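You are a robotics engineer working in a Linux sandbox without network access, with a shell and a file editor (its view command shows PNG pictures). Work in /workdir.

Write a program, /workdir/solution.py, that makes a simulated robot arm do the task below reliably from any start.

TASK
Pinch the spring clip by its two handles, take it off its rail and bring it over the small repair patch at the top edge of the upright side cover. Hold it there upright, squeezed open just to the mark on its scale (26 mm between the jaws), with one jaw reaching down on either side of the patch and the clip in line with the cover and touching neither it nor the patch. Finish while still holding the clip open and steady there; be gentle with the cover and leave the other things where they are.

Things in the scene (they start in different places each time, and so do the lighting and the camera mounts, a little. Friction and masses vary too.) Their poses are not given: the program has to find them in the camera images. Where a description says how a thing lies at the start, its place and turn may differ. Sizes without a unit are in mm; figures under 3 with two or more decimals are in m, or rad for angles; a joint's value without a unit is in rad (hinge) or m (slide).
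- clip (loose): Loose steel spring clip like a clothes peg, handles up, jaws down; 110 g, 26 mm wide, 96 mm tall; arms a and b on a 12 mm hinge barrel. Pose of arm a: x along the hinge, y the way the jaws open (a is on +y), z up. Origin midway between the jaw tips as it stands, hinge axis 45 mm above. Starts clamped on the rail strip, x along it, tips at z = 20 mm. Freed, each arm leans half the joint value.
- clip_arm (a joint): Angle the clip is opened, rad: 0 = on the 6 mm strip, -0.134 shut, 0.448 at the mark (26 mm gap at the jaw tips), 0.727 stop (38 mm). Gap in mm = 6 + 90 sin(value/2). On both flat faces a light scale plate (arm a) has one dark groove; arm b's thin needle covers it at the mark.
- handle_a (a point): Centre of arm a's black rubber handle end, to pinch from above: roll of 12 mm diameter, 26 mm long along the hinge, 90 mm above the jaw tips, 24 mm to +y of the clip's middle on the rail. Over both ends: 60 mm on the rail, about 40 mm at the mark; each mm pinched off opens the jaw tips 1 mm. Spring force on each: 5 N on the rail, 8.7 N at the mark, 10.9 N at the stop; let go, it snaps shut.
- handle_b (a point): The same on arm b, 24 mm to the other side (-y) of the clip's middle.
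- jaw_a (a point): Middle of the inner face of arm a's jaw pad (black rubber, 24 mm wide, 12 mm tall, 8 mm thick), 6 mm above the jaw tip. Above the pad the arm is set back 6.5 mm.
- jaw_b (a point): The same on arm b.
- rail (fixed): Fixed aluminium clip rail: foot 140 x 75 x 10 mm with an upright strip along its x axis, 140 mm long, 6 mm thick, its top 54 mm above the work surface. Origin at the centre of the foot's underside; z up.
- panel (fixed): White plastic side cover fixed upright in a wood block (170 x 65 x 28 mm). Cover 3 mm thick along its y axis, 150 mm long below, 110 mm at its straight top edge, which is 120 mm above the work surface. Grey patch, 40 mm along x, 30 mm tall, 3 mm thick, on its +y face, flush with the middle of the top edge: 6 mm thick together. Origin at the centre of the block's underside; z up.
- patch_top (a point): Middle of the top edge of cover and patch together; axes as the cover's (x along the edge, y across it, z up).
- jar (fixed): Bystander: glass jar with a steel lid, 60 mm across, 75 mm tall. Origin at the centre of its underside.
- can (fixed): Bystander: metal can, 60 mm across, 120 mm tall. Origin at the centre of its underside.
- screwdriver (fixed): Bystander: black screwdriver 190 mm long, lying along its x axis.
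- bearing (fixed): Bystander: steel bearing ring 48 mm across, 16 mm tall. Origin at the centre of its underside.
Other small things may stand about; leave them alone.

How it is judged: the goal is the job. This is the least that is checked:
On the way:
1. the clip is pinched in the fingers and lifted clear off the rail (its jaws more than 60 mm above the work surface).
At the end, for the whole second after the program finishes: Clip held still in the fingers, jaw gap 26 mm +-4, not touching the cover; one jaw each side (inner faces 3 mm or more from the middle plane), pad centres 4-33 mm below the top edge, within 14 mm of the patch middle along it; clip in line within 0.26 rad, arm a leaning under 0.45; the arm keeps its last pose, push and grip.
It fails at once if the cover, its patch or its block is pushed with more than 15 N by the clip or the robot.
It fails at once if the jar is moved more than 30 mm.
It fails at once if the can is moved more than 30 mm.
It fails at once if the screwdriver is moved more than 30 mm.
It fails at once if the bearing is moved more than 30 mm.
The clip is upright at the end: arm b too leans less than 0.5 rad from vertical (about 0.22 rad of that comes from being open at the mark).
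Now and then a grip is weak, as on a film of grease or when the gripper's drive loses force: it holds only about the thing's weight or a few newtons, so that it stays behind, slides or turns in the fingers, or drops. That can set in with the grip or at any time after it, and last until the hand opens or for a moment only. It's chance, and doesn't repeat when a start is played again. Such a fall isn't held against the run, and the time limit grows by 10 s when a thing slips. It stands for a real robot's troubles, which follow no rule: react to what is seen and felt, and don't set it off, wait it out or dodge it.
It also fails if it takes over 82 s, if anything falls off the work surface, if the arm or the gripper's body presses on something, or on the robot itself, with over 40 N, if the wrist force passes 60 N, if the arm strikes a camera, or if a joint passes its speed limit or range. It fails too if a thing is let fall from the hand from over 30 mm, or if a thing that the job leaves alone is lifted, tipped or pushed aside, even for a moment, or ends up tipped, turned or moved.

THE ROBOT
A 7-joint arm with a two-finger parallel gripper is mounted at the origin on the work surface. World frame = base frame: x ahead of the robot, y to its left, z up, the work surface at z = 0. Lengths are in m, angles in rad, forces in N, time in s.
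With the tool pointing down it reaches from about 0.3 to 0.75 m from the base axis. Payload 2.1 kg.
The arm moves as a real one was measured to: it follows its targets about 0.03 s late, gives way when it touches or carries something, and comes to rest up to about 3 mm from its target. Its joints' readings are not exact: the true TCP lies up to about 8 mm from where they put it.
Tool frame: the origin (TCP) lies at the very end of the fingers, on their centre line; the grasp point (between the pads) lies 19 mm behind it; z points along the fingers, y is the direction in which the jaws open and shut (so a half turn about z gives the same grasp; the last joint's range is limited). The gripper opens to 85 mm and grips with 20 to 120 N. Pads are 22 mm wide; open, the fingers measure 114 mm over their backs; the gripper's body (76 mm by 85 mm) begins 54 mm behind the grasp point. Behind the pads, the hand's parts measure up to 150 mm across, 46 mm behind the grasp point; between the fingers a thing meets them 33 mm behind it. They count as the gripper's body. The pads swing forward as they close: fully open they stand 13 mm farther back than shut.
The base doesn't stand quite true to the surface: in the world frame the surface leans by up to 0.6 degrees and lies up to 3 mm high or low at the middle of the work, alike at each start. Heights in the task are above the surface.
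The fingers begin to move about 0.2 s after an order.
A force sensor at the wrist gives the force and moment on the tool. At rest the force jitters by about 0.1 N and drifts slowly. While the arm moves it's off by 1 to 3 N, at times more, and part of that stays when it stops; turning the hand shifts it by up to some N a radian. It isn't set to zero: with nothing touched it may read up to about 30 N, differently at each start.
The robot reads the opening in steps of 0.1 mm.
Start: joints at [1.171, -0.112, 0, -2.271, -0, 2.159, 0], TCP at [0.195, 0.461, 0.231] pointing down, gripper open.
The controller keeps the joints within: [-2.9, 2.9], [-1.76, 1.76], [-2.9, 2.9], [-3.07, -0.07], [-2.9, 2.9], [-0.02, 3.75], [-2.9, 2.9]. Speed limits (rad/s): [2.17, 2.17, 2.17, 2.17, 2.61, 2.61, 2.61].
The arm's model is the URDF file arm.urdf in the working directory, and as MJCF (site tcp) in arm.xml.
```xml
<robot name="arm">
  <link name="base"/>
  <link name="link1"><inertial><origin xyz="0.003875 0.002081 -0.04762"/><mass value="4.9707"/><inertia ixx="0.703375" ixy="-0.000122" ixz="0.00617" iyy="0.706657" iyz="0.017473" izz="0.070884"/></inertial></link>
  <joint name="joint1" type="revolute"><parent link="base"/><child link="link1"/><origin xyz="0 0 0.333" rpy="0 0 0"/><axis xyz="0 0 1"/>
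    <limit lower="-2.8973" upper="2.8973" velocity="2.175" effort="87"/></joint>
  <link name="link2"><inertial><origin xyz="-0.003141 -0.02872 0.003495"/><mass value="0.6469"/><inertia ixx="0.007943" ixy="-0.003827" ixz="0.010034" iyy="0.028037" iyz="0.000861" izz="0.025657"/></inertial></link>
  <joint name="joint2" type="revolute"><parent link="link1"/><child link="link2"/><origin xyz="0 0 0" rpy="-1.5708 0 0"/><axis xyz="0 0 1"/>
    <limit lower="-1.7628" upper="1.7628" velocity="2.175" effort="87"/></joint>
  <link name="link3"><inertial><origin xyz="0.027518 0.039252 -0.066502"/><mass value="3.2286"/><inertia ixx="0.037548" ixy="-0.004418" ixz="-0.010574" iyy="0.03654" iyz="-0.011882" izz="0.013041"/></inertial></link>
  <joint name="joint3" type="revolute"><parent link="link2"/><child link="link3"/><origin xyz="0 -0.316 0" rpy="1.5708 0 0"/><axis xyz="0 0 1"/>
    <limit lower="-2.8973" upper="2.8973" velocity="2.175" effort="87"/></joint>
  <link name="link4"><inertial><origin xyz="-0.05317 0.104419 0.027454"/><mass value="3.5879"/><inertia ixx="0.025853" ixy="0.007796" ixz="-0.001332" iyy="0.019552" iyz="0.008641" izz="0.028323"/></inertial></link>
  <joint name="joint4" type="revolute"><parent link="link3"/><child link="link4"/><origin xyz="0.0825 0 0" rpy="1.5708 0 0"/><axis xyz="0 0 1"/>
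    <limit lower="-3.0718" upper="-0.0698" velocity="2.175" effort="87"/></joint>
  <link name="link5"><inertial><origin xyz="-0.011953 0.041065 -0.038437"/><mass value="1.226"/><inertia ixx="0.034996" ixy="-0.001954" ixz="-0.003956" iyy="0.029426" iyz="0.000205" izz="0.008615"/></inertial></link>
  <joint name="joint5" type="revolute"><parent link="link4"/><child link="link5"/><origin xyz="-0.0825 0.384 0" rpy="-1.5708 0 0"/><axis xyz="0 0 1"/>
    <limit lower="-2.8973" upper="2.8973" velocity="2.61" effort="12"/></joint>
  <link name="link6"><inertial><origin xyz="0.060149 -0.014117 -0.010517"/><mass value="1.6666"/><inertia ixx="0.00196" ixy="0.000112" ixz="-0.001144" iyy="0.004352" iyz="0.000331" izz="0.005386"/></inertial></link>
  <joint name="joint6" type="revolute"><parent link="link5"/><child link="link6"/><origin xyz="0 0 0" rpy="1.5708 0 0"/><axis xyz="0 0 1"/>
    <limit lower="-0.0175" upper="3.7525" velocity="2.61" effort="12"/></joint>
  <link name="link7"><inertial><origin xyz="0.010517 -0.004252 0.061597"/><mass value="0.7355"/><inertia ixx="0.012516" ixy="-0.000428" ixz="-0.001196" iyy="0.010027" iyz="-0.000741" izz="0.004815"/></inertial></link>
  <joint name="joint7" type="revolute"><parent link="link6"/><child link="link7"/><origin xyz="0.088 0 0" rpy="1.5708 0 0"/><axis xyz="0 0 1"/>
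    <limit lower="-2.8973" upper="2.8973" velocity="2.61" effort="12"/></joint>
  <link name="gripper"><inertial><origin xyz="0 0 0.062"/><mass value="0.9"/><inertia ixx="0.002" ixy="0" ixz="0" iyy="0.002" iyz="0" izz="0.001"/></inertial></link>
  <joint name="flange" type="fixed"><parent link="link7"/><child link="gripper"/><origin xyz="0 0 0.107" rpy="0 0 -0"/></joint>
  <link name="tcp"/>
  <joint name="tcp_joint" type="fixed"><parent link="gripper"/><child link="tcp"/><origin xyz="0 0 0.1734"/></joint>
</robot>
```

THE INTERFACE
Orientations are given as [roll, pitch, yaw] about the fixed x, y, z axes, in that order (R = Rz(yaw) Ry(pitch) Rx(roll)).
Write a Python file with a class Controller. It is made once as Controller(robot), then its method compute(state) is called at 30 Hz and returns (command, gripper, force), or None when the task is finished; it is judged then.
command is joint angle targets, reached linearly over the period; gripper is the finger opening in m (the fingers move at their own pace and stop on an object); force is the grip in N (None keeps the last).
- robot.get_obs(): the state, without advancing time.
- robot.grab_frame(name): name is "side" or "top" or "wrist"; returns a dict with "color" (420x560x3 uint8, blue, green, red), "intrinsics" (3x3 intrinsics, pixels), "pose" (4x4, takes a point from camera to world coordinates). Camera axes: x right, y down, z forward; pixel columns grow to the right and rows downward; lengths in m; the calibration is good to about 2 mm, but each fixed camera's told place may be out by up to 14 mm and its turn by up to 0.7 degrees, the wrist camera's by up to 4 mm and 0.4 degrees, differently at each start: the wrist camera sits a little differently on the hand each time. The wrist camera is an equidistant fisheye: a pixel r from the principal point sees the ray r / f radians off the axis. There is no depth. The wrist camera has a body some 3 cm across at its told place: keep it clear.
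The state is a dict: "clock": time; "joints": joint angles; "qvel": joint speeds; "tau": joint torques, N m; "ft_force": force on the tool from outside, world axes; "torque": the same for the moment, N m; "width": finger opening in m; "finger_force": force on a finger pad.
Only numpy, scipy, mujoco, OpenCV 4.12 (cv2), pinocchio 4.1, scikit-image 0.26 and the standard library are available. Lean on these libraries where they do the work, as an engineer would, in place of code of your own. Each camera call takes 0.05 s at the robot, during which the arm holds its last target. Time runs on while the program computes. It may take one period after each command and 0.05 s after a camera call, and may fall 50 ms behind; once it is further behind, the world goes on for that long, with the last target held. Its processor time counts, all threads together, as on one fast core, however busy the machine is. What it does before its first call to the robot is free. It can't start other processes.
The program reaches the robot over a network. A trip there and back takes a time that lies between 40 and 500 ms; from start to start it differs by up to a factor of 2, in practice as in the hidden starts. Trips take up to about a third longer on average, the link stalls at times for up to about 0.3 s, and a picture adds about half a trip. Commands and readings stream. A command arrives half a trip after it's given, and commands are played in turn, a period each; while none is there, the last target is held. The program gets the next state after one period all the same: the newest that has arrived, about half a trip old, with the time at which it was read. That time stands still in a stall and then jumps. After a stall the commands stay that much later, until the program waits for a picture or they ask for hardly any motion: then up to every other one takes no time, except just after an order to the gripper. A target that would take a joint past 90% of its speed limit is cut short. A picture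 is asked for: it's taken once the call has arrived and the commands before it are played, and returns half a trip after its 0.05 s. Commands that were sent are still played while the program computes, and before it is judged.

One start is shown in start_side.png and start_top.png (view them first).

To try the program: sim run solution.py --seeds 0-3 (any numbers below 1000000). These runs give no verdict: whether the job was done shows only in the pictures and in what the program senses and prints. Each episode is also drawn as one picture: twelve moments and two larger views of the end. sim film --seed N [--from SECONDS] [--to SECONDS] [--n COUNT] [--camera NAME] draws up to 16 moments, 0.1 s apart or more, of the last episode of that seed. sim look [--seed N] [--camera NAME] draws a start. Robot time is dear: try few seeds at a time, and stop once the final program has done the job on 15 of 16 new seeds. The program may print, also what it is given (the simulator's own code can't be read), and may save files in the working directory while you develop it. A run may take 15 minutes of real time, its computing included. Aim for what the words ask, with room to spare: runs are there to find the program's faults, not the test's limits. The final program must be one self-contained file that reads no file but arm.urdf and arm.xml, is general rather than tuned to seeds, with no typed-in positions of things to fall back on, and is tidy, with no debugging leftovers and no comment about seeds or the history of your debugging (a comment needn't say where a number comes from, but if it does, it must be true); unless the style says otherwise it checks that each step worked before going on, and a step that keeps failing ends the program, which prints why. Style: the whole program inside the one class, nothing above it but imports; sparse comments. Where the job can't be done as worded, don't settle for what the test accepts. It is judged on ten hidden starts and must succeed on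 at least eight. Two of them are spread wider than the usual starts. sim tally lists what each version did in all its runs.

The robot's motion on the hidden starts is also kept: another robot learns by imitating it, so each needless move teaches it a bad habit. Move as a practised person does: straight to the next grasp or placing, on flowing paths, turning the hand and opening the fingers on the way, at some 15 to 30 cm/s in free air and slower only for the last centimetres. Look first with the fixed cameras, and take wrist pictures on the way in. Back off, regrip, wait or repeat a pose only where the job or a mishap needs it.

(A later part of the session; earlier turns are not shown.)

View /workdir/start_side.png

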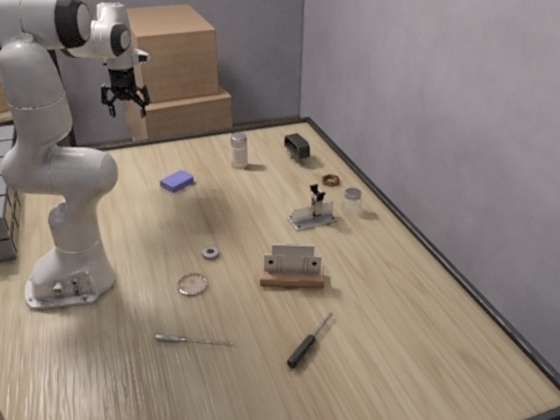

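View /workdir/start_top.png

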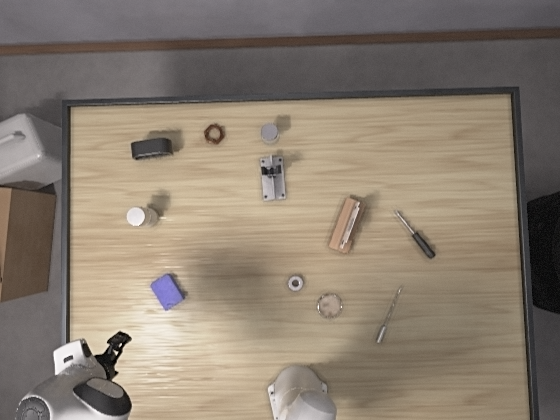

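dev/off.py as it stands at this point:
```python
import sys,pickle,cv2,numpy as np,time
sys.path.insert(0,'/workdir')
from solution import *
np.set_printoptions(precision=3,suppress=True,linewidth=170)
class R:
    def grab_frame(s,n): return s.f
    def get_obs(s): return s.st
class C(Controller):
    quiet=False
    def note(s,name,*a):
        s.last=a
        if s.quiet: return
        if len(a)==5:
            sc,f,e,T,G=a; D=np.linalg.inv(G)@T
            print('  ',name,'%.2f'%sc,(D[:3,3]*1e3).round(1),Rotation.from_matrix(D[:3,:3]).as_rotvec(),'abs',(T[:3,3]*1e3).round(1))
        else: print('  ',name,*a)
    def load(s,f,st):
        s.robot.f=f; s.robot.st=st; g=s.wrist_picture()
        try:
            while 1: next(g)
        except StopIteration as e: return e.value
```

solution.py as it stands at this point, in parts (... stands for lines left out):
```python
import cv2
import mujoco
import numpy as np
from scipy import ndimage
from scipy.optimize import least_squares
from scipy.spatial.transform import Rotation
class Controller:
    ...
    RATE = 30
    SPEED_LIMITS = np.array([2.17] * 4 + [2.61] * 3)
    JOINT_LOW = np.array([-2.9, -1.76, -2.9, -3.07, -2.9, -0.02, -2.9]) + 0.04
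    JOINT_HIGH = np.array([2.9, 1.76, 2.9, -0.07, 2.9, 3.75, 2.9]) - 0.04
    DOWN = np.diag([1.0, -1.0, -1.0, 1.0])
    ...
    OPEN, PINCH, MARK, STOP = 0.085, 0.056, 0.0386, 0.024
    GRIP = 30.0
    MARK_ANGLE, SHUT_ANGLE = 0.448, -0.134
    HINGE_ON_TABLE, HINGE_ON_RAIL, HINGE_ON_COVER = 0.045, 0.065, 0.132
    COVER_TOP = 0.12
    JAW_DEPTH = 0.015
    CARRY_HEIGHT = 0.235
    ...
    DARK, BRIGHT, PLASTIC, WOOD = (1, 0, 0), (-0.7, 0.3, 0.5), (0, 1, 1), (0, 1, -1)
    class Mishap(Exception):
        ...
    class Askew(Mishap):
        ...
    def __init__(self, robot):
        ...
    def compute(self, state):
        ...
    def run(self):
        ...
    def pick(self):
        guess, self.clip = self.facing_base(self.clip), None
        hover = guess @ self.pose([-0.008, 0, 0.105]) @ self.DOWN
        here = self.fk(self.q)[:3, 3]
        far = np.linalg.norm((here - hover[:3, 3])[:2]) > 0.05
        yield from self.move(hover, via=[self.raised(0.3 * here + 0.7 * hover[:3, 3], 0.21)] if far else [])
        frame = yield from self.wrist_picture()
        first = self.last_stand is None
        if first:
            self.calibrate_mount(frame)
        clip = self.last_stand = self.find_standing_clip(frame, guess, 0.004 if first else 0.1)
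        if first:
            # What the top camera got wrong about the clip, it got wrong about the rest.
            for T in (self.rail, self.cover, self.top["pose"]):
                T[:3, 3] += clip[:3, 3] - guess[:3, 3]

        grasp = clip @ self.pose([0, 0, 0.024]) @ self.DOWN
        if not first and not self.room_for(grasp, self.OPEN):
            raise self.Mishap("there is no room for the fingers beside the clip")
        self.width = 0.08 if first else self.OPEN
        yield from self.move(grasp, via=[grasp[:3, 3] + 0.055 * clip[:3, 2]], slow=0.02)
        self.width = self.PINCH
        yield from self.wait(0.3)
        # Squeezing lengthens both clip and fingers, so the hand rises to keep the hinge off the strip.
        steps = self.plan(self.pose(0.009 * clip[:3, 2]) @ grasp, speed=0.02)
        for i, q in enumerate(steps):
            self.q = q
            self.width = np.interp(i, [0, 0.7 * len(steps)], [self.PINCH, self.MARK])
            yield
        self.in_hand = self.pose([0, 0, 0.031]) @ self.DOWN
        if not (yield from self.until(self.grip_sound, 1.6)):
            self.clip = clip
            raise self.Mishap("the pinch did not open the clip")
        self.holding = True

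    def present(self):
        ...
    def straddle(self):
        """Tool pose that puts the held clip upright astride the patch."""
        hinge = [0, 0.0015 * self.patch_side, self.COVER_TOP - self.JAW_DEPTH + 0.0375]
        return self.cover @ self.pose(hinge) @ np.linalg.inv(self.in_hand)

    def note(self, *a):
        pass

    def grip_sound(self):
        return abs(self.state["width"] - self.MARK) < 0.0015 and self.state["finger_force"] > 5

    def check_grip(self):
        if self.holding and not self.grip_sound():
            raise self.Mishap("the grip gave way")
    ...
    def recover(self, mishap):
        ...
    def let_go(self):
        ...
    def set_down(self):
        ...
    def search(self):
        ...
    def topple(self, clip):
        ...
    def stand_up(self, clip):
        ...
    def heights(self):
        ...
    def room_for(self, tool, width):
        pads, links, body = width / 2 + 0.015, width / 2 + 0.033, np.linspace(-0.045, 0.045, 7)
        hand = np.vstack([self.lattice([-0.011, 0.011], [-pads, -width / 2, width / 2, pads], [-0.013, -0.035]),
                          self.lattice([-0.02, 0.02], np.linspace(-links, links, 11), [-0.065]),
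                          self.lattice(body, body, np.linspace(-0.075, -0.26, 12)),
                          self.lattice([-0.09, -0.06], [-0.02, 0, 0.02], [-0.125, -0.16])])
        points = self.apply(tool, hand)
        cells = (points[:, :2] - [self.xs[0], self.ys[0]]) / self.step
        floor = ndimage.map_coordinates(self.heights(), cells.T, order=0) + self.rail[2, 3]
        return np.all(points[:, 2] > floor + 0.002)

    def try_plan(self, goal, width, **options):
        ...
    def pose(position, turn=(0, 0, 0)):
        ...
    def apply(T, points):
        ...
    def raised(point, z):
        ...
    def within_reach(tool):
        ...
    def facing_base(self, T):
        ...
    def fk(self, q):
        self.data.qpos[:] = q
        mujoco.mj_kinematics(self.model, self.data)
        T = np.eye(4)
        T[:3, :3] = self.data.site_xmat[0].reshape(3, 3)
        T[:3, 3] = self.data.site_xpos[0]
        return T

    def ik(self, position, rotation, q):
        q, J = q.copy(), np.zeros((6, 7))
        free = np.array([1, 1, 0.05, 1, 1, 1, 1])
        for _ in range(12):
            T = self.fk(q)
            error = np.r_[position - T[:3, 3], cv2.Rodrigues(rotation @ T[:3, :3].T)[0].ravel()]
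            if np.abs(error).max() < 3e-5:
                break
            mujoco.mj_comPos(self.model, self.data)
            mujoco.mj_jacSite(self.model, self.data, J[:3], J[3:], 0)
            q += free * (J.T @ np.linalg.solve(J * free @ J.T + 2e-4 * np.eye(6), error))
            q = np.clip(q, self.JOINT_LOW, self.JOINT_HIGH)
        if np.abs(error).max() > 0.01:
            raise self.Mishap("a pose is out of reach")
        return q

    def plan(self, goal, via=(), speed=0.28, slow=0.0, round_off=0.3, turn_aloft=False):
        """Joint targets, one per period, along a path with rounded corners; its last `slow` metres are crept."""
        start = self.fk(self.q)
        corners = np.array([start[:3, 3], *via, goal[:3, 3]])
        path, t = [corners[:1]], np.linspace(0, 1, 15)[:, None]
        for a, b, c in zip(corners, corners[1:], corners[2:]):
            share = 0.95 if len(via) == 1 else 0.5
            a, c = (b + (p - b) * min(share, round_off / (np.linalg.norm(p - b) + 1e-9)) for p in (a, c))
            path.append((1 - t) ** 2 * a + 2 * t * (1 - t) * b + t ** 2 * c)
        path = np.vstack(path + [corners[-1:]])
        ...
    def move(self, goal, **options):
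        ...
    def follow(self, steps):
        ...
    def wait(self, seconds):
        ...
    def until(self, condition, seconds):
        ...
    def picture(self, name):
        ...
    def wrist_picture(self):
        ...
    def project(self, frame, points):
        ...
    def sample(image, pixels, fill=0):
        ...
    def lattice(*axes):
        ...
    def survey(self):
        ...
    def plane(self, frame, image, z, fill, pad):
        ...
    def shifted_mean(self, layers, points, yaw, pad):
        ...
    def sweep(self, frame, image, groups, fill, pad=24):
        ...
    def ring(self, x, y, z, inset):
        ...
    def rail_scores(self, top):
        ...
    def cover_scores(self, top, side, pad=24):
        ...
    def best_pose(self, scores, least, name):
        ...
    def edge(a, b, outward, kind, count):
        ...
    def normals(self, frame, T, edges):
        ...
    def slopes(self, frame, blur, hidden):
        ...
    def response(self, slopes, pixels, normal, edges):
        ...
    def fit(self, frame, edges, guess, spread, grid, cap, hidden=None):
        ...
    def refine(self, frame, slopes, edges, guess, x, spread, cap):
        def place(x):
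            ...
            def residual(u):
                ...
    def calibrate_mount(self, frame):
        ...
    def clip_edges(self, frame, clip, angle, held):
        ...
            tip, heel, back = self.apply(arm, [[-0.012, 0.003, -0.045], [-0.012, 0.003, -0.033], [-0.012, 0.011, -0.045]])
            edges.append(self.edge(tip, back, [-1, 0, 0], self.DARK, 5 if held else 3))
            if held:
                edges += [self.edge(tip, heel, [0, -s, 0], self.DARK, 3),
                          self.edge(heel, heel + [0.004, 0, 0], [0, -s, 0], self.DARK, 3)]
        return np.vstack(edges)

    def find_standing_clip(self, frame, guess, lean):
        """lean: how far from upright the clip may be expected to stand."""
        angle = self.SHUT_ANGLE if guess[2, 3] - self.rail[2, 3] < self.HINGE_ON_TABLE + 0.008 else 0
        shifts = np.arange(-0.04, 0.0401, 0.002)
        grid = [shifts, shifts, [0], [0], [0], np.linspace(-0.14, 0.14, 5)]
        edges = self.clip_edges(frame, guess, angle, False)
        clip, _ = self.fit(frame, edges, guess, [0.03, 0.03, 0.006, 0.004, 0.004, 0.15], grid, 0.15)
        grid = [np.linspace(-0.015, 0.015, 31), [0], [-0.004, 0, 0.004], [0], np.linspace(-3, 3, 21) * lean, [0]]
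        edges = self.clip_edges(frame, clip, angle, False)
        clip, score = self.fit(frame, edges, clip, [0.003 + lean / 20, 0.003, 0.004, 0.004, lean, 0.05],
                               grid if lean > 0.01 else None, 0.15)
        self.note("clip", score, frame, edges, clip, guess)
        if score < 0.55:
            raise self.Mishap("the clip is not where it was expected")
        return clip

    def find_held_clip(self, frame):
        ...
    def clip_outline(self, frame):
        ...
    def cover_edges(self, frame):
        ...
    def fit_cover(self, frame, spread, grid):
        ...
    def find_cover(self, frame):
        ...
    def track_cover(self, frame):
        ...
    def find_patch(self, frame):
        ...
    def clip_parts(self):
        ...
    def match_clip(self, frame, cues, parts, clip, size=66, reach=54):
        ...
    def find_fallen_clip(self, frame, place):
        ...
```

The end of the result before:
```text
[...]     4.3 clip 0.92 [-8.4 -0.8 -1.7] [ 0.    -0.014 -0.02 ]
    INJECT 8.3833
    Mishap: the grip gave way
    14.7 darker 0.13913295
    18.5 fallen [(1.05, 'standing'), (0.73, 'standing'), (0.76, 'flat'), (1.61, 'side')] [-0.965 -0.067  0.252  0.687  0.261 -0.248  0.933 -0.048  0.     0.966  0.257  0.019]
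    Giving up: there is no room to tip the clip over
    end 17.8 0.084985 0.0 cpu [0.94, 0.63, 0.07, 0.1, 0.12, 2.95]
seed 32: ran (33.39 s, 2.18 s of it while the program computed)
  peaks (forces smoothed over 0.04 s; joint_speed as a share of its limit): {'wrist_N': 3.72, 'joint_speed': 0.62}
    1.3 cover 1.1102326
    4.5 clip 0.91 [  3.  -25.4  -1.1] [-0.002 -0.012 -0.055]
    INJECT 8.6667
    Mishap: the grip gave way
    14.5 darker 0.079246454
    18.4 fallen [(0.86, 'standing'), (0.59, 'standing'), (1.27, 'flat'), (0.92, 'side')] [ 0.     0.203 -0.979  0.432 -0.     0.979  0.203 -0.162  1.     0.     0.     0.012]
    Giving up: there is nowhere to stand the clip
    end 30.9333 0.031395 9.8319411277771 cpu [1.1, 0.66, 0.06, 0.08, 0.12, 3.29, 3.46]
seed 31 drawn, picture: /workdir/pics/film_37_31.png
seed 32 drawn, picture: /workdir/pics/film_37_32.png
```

```bash
cd /workdir; cp dev/runs/s3[12].pkl dev/keep/; sim film --seed 32 --from 18 --to 33 --n 8; python - <<'E'
import pickle,cv2,numpy as np
r=[]
for s in (31,32):
    F,N,L=pickle.load(open(f'dev/runs/s{s}.pkl','rb')); r.append(np.hstack([f[1]['color'] for f in F[-2:]]))
cv2.imwrite('dev/z.png',np.vstack(r))
for l in L[-420::12]: print(round(l[0]['clock'],1),l[1].round(2),round(l[0]['width'],4),round(l[0]['finger_force'],1),l[0]['ft_force'].round(1))
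E
ls -t pics | head -2
```

View /workdir/dev/z.png

View /workdir/pics/film_37_32.png

```text
picture: /workdir/pics/part_1_32.png
15.2 [ 0.91 -0.36 -0.   -2.55 -0.    2.19 -0.09] 0.085 0.0 [ 3.2 -1.8  7.2]
15.7 [ 0.65 -0.47 -0.01 -2.66 -0.01  2.19 -0.06] 0.085 0.0 [ 4.6 -3.3  6.4]
16.1 [ 0.37 -0.48 -0.03 -2.69 -0.02  2.21 -0.  ] 0.085 0.0 [ 2.3 -3.6  6.5]
16.5 [ 0.1  -0.38 -0.04 -2.62 -0.02  2.24  0.06] 0.085 0.0 [ 2.9 -2.8  8.1]
16.9 [-0.12 -0.2  -0.05 -2.47 -0.01  2.27  0.08] 0.085 0.0 [ 2.3 -0.9  5.3]
17.3 [-0.27 -0.01 -0.06 -2.27 -0.    2.26  0.02] 0.085 0.0 [ 2.1 -1.   7.4]
17.7 [-0.29  0.01 -0.06 -2.24  0.    2.25 -0.  ] 0.085 0.0 [ 1.5 -2.5  7. ]
19.8 [-0.29  0.   -0.06 -2.25  0.    2.25 -0.  ] 0.085 0.0 [ 2.8 -1.4  6.5]
20.2 [-0.29 -0.03 -0.06 -2.29 -0.    2.26 -0.  ] 0.085 0.0 [ 2.7 -1.3  6.6]
20.5 [-0.3  -0.07 -0.06 -2.34 -0.01  2.27 -0.  ] 0.085 0.0 [ 2.5 -1.4  6.9]
21.0 [-0.3  -0.13 -0.06 -2.41 -0.01  2.28 -0.  ] 0.085 0.0 [ 3.  -1.5  6.9]
21.4 [-0.31 -0.2  -0.06 -2.48 -0.02  2.28 -0.01] 0.085 0.0 [ 2.6 -1.3  6.5]
21.8 [-0.33 -0.26 -0.06 -2.55  0.02  2.28  0.02] 0.085 0.0 [ 3.3 -2.   6.7]
22.1 [-0.38 -0.33 -0.06 -2.62  0.14  2.28  0.12] 0.085 0.0 [ 3.4 -1.1  6.9]
22.6 [-0.46 -0.41 -0.07 -2.72  0.33  2.3   0.26] 0.085 0.0 [ 2.7 -1.2  6.8]
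23.0 [-0.53 -0.44 -0.08 -2.84  0.61  2.41  0.4 ] 0.085 0.0 [ 2.9 -1.3  7.3]
23.4 [-0.52 -0.44 -0.08 -2.94  1.01  2.56  0.49] 0.085 0.0 [ 3.3 -0.5  7.4]
23.8 [-0.44 -0.39 -0.09 -3.    1.58  2.7   0.45] 0.085 0.0 [ 3.2 -1.   6.4]
24.1 [-0.39 -0.3  -0.08 -2.98  2.19  2.74  0.29] 0.085 0.0 [ 4.  -1.4  6.5]
24.6 [-0.39 -0.2  -0.08 -2.96  2.57  2.7   0.18] 0.085 0.0 [ 4.3 -2.1  7.1]
25.0 [-0.38 -0.13 -0.08 -2.94  2.74  2.65  0.14] 0.085 0.0 [ 4.6 -1.6  7. ]
25.4 [-0.37 -0.07 -0.08 -2.92  2.8   2.62  0.13] 0.085 0.0 [ 5.1 -0.7  8.3]
25.8 [-0.37 -0.03 -0.08 -2.9   2.81  2.6   0.12] 0.085 0.0 [ 4.3 -1.   7.9]
26.2 [-0.37 -0.   -0.08 -2.89  2.81  2.59  0.11] 0.085 0.0 [ 4.4 -1.8  7.8]
26.6 [-0.36  0.02 -0.08 -2.88  2.82  2.58  0.11] 0.085 0.0 [ 4.8 -0.8  7.8]
26.9 [-0.36  0.04 -0.07 -2.86  2.82  2.57  0.11] 0.085 0.0 [ 4.4 -1.4  7.1]
27.3 [-0.36  0.06 -0.07 -2.85  2.83  2.56  0.1 ] 0.085 0.0 [ 4.5 -1.4  7.3]
27.8 [-0.36  0.08 -0.07 -2.84  2.84  2.56  0.1 ] 0.085 0.0 [ 4.6 -1.2  7.7]
28.2 [-0.36  0.1  -0.07 -2.83  2.84  2.55  0.1 ] 0.085 0.0 [ 4.6 -1.4  7.3]
28.5 [-0.35  0.12 -0.07 -2.81  2.84  2.54  0.1 ] 0.085 0.0 [ 4.6 -0.9  7.5]
28.8 [-0.35  0.14 -0.07 -2.8   2.85  2.54  0.1 ] 0.085 0.0 [ 4.8 -1.2  7.4]
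29.4 [-0.35  0.15 -0.07 -2.79  2.85  2.53  0.09] 0.085 0.0 [ 4.3 -1.3  7.5]
29.7 [-0.35  0.13 -0.07 -2.81  2.85  2.54  0.1 ] 0.085 0.0 [ 4.7 -1.   7.4]
30.2 [-0.35  0.11 -0.07 -2.82  2.84  2.54  0.1 ] 0.085 0.0 [ 4.5 -1.2  7.7]
30.6 [-0.35  0.11 -0.07 -2.82  2.84  2.55  0.1 ] 0.0508 7.1 [ 4.4 -1.   9.1]
part_1_32.png
film_37_32.png
```

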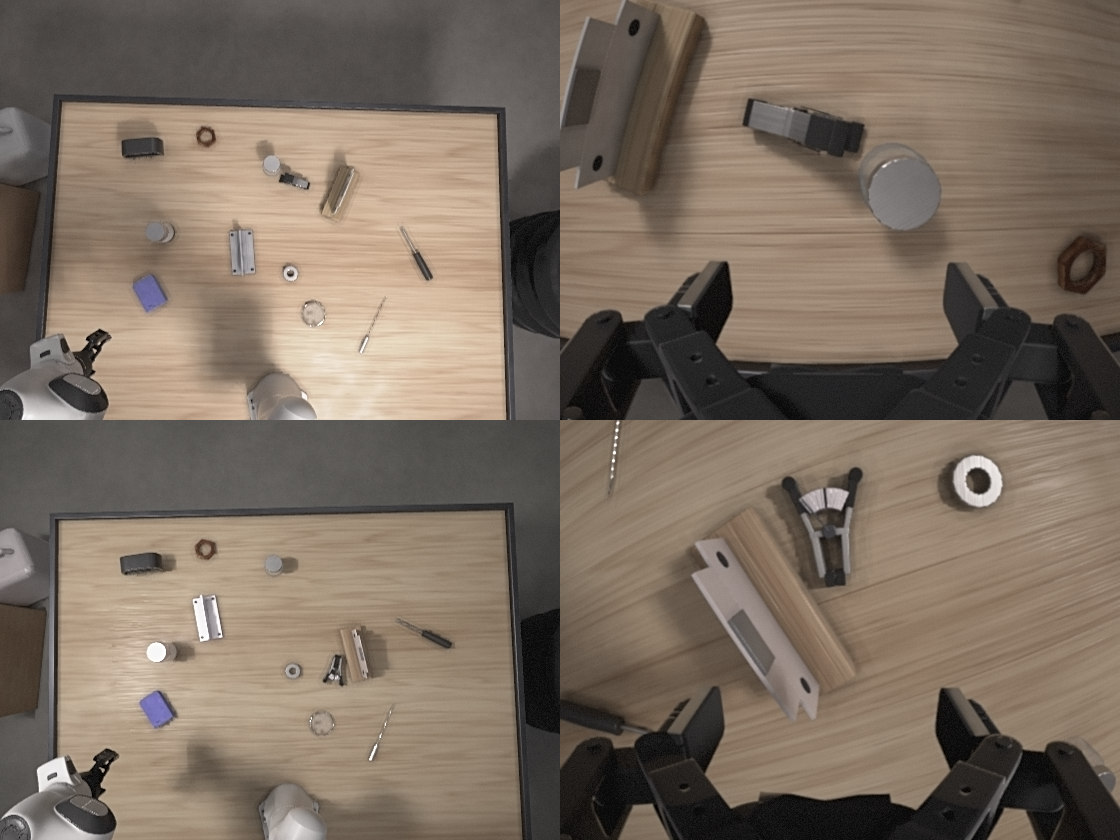

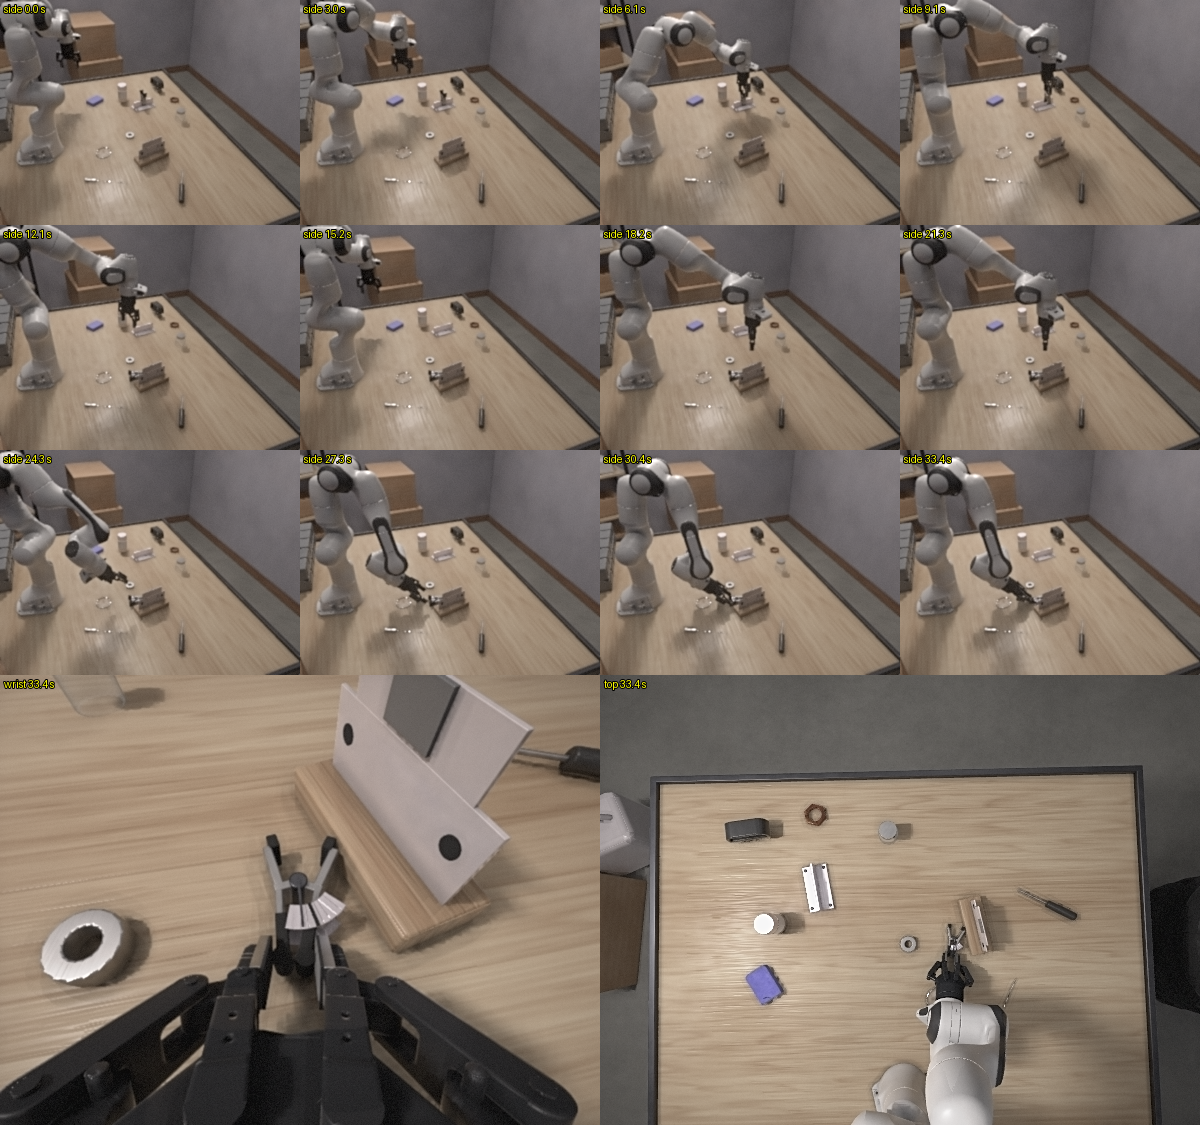

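```bash
cd /workdir; python - <<'E'
s=open('solution.py').read()
a=s.index("    def ik("); b=s.index("    def plan(")
s=s[:a]+'''    def ik(self, position, rotation, q):
        """Joints near q for a tool pose; the spare freedom keeps joints 3 and 5 near zero."""
        J, twist = np.zeros((6, 7)), [2, 4]
        for i in range(12):
            T = self.fk(q)
            error = np.r_[position - T[:3, 3], cv2.Rodrigues(rotation @ T[:3, :3].T)[0].ravel()]
            if np.abs(error).max() < 3e-5:
                break
            mujoco.mj_comPos(self.model, self.data)
            mujoco.mj_jacSite(self.model, self.data, J[:3], J[3:], 0)
            U, S, V = np.linalg.svd(J)
            q = q + (error @ U * S / (S * S + 2e-4)) @ V[:6]
            if i < 3:
                spare = V[6, twist]
                q -= V[6] * np.clip(q[twist] @ spare / (spare @ spare + 0.01), -0.012, 0.012)
            q = np.clip(q, self.JOINT_LOW, self.JOINT_HIGH)
        if np.abs(error).max() > 0.005:
            raise self.Mishap("a pose is out of reach")
        return q

'''+s[b:]
s=s.replace('''        self.width = self.PINCH
        yield from self.wait(0.3)
        # Squeezing lengthens both clip and fingers, so the hand rises to keep the hinge off the strip.
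        steps = self.plan(self.pose(0.009 * clip[:3, 2]) @ grasp, speed=0.02)
''','''        self.width = pinch = self.PINCH + (0.006 if self.on_table(clip) else 0)
        yield from self.wait(0.3)
        # Squeezing lengthens both clip and fingers, so the hand rises to keep the clip off what it stands on.
        steps = self.plan(self.pose(0.52 * (pinch - self.MARK) * clip[:3, 2]) @ grasp, speed=0.02)
''').replace("[self.PINCH, self.MARK]","[pinch, self.MARK]")
s=s.replace("self.SHUT_ANGLE if guess[2, 3] - self.rail[2, 3] < self.HINGE_ON_TABLE + 0.008 else 0","self.SHUT_ANGLE if self.on_table(guess) else 0")
s=s.replace('''    def grip_sound(self):''','''    def on_table(self, clip):
        return clip[2, 3] - self.rail[2, 3] < self.HINGE_ON_TABLE + 0.008

    def grip_sound(self):''')
a=s.index("    def find_standing_clip"); b=s.index('        self.note("clip"')
s=s[:a]+'''    def find_standing_clip(self, frame, guess, disturbed):
        """A disturbed clip may have snapped shut higher up, or leaning along the strip."""
        angle = self.SHUT_ANGLE if self.on_table(guess) else 0
        rises, lean = (np.linspace(-0.008, 0.032, 5), 0.1) if disturbed else ([0], 0.004)
        shifts = np.arange(-0.04, 0.0401, 0.002)
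        grid = [shifts, shifts, rises, [0], [0], np.linspace(-0.14, 0.14, 5)]
        edges = self.clip_edges(frame, guess, angle, False)
        clip, _ = self.fit(frame, edges, guess, [0.03, 0.03, 0.006 + lean / 5, 0.004, 0.004, 0.15], grid, 0.15)
        grid = [np.linspace(-0.015, 0.015, 31), [0], [-0.004, 0, 0.004], [0], np.linspace(-0.3, 0.3, 21), [0]]
        edges = self.clip_edges(frame, clip, angle, False)
        clip, score = self.fit(frame, edges, clip, [0.003 + lean / 20, 0.003, 0.004, 0.004, lean, 0.05],
                               grid if disturbed else None, 0.15)
'''+s[b:]
s=s.replace("self.find_standing_clip(frame, guess, 0.004 if first else 0.1)","self.find_standing_clip(frame, guess, disturbed=not first)")
s=s.replace('''self.lattice(body, body, np.linspace(-0.075, -0.26, 12)),''','''self.lattice(body, body, np.linspace(-0.075, -0.17, 7)),
                          self.lattice(1.6 * body, 1.6 * body, np.linspace(-0.19, -0.31, 7)),''')
open('solution.py','w').write(s)
E
cat > dev/t9.py <<'E'
import sys; sys.path.insert(0,'dev')
from off import *
rng=np.random.default_rng(0); from collections import Counter; cnt=Counter()
for s in (2,3,4,5,6,7,8,9,12,13):
    F,N,L=pickle.load(open(f'dev/runs/s{s}.pkl','rb')); c=C(R()); c.quiet=True; it=iter(F)
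    def gf(n):
        a=next(it); c.robot.st=a[2]; return a[1]
    c.robot.grab_frame=gf; c.q=F[0][3]; c.survey()
    for k in range(4):
        u=rng.uniform(.3,.7); p=u*c.rail[:3,3]+(1-u)*c.cover[:3,3]+[*rng.normal(0,.03,2),.013]; yaw=rng.uniform(-np.pi,np.pi)
        clip=c.pose(p,[0,0,yaw])@c.pose([0,0,0],[0,-np.pi/2,0]); c.q=F[0][3]; c.width=.085
        c.q=c.plan(c.pose([*p[:2],.19],[0,0,np.arctan2(p[1],p[0])])@c.pose([.04,0,0])@c.DOWN)[-1]
        Q=[c.q]; t=time.process_time(); r='ok'
        try:
            for _ in c.stand_up(clip): Q.append(c.q); c.state=dict(width=max(c.width,.028),finger_force=10)
            g=c.pick(); 
            for q in c.plan(c.facing_base(c.clip)@c.pose([-.008,0,.105])@c.DOWN): Q.append(q)
        except c.Mishap as m: r=str(m)
        Q=np.array(Q); cnt[r]+=1
        print(s,p[:2].round(2),round(yaw,1),r,'T %.1f cpu %.1f'%(len(Q)/30,time.process_time()-t),np.abs(Q).max(0).round(1),Q[-1,[2,4]].round(2),np.abs(np.diff(Q,2,axis=0)).max().round(3) if len(Q)>2 else '')
print(cnt)
E
python dev/t9.py
```

```text
2 [0.58 0.03] -3.0 there is no room to pinch the lying clip T 0.0 cpu 0.6 [0.1 0.3 0.  1.9 0.  2.2 0. ] [-0. -0.] 
2 [0.6  0.02] 1.4 ok T 20.9 cpu 0.7 [0.8 0.7 0.6 2.3 0.9 2.7 2.3] [-0. -0.] 0.011
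2 [0.55 0.01] -3.1 ok T 21.3 cpu 0.9 [0.3 1.  0.1 2.6 2.  2.7 2.7] [-0. -0.] 0.006
2 [ 0.58 -0.06] -2.0 ok T 13.1 cpu 0.4 [0.7 0.9 0.4 2.2 1.  2.4 2.2] [-0. -0.] 0.015
3 [0.44 0.08] -0.5 ok T 19.9 cpu 1.0 [1.4 0.8 1.9 3.  0.5 3.4 1.6] [ 0. -0.] 0.01
3 [ 0.53 -0.07] 0.9 there is no room to pinch the lying clip T 0.0 cpu 0.1 [0.1 0.2 0.  2.  0.  2.2 0. ] [-0. -0.] 
3 [0.47 0.01] 3.0 ok T 20.1 cpu 0.9 [1.5 1.  1.7 3.  0.6 3.6 1.4] [ 0. -0.] 0.01
3 [0.47 0.01] -0.7 there is no room to pinch the lying clip T 0.0 cpu 0.1 [0.  0.  0.  2.3 0.  2.3 0. ] [-0. -0.] 
4 [ 0.61 -0.01] -1.2 there is no room to pinch the lying clip T 0.0 cpu 0.1 [0.  0.4 0.  1.7 0.  2.1 0. ] [-0. -0.] 
4 [ 0.59 -0.04] -0.9 ok T 21.1 cpu 0.7 [0.6 0.8 0.5 2.5 1.5 2.7 2.6] [-0. -0.] 0.006
4 [ 0.64 -0.04] -1.0 there is no room to pinch the lying clip T 0.0 cpu 0.1 [0.1 0.5 0.  1.6 0.  2.1 0. ] [-0. -0.] 
4 [ 0.58 -0.01] 0.8 ok T 21.5 cpu 0.7 [0.6 0.8 0.4 2.5 1.6 2.7 2.6] [-0. -0.] 0.007
5 [ 0.53 -0.11] -1.6 ok T 17.1 cpu 0.8 [0.7 0.6 0.5 2.3 0.8 2.4 2.4] [-0. -0.] 0.011
5 [ 0.47 -0.04] -2.2 ok T 14.4 cpu 0.6 [0.4 0.7 0.2 2.6 1.4 2.5 2.4] [ 0. -0.] 0.011
5 [ 0.49 -0.1 ] -2.8 ok T 18.9 cpu 1.0 [1.5 1.  1.8 2.9 1.3 3.5 1.9] [-0.29  0.04] 0.009
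5 [ 0.44 -0.02] 0.5 ok T 24.1 cpu 1.1 [0.4 0.6 0.3 3.  2.1 2.8 2.7] [ 0. -0.] 0.012
6 [0.62 0.11] 2.8 there is no room to pinch the lying clip T 0.0 cpu 0.1 [0.2 0.4 0.  1.6 0.  2.1 0. ] [-0. -0.] 
6 [0.56 0.05] 2.7 ok T 21.8 cpu 0.9 [0.3 0.9 0.1 2.6 2.1 2.8 2.7] [-0. -0.] 0.006
6 [0.61 0.1 ] 3.1 there is no room to pinch the lying clip T 0.0 cpu 0.1 [0.2 0.4 0.  1.7 0.  2.1 0. ] [-0. -0.] 
6 [ 0.62 -0.01] -0.0 ok T 13.6 cpu 0.9 [0.6 1.  0.3 2.7 0.5 3.5 1.1] [-0. -0.] 0.014
7 [0.48 0.03] 1.5 there is no room to pinch the lying clip T 0.0 cpu 0.1 [0.1 0.  0.  2.3 0.  2.3 0. ] [-0. -0.] 
7 [0.53 0.08] 1.4 there is no room to pinch the lying clip T 0.0 cpu 0.1 [0.1 0.1 0.  2.1 0.  2.2 0. ] [-0. -0.] 
7 [0.57 0.07] 2.3 ok T 14.3 cpu 0.7 [0.5 1.1 0.3 2.4 1.3 2.6 2.2] [-0. -0.] 0.016
7 [0.5  0.09] 3.0 there is no room to pinch the lying clip T 0.0 cpu 0.1 [0.2 0.1 0.  2.2 0.  2.2 0. ] [-0. -0.] 
8 [ 0.48 -0.  ] -1.7 ok T 13.6 cpu 0.5 [0.7 0.6 0.4 2.5 1.  2.4 2.4] [0. 0.] 0.009
8 [0.52 0.04] 0.2 there is nowhere to stand the clip T 10.7 cpu 9.9 [0.4 0.3 0.3 2.8 2.8 2.7 0.5] [-0.3   2.79] 0.016
8 [0.45 0.08] 1.5 ok T 17.9 cpu 1.1 [0.6 0.4 0.4 2.7 1.  2.5 2.6] [ 0. -0.] 0.013
8 [0.5  0.06] -3.0 ok T 22.2 cpu 1.2 [0.4 0.8 0.3 2.7 2.1 2.8 2.7] [-0. -0.] 0.012
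9 [0.6  0.08] -2.7 there is no room to pinch the lying clip T 0.0 cpu 0.1 [0.1 0.3 0.  1.8 0.  2.1 0. ] [-0. -0.] 
9 [0.62 0.1 ] -0.4 there is no room to pinch the lying clip T 0.0 cpu 0.1 [0.2 0.4 0.  1.7 0.  2.1 0. ] [-0. -0.] 
9 [0.63 0.09] -1.6 there is no room to pinch the lying clip T 0.0 cpu 0.1 [0.1 0.4 0.  1.6 0.  2.1 0. ] [-0. -0.] 
9 [0.58 0.03] 0.5 there is no room to pinch the lying clip T 0.0 cpu 0.1 [0.1 0.3 0.  1.9 0.  2.2 0. ] [-0. -0.] 
12 [ 0.47 -0.05] -1.3 ok T 16.8 cpu 0.9 [0.5 0.4 0.4 2.6 1.  2.6 2.4] [ 0. -0.] 0.014
12 [ 0.53 -0.03] 2.9 ok T 17.1 cpu 1.1 [0.3 0.9 0.2 2.5 1.8 2.6 2.6] [-0. -0.] 0.014
12 [ 0.52 -0.1 ] 2.2 ok T 16.1 cpu 0.9 [0.6 1.  0.2 2.5 1.6 2.6 2.3] [-0. -0.] 0.011
12 [ 0.49 -0.03] -2.9 there is no room to pinch the lying clip T 0.0 cpu 0.1 [0.1 0.  0.  2.2 0.  2.2 0. ] [-0. -0.] 
13 [ 0.52 -0.06] -3.1 ok T 17.8 cpu 1.3 [0.6 0.8 0.2 2.6 1.8 2.6 2.6] [-0. -0.] 0.015
13 [ 0.57 -0.08] -1.4 a pose is out of reach T 13.7 cpu 0.7 [0.9 0.7 0.8 2.2 0.9 2.5 2.4] [0.22 0.54] 0.015
13 [ 0.51 -0.02] 2.3 ok T 15.3 cpu 0.6 [0.4 0.9 0.2 2.6 1.6 2.6 2.3] [-0. -0.] 0.016
13 [ 0.54 -0.15] -0.1 there is no room to pinch the lying clip T 0.0 cpu 0.1 [0.3 0.2 0.  2.  0.  2.2 0. ] [-0. -0.] 
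Counter({'ok': 22, 'there is no room to pinch the lying clip': 16, 'there is nowhere to stand the clip': 1, 'a pose is out of reach': 1})
```

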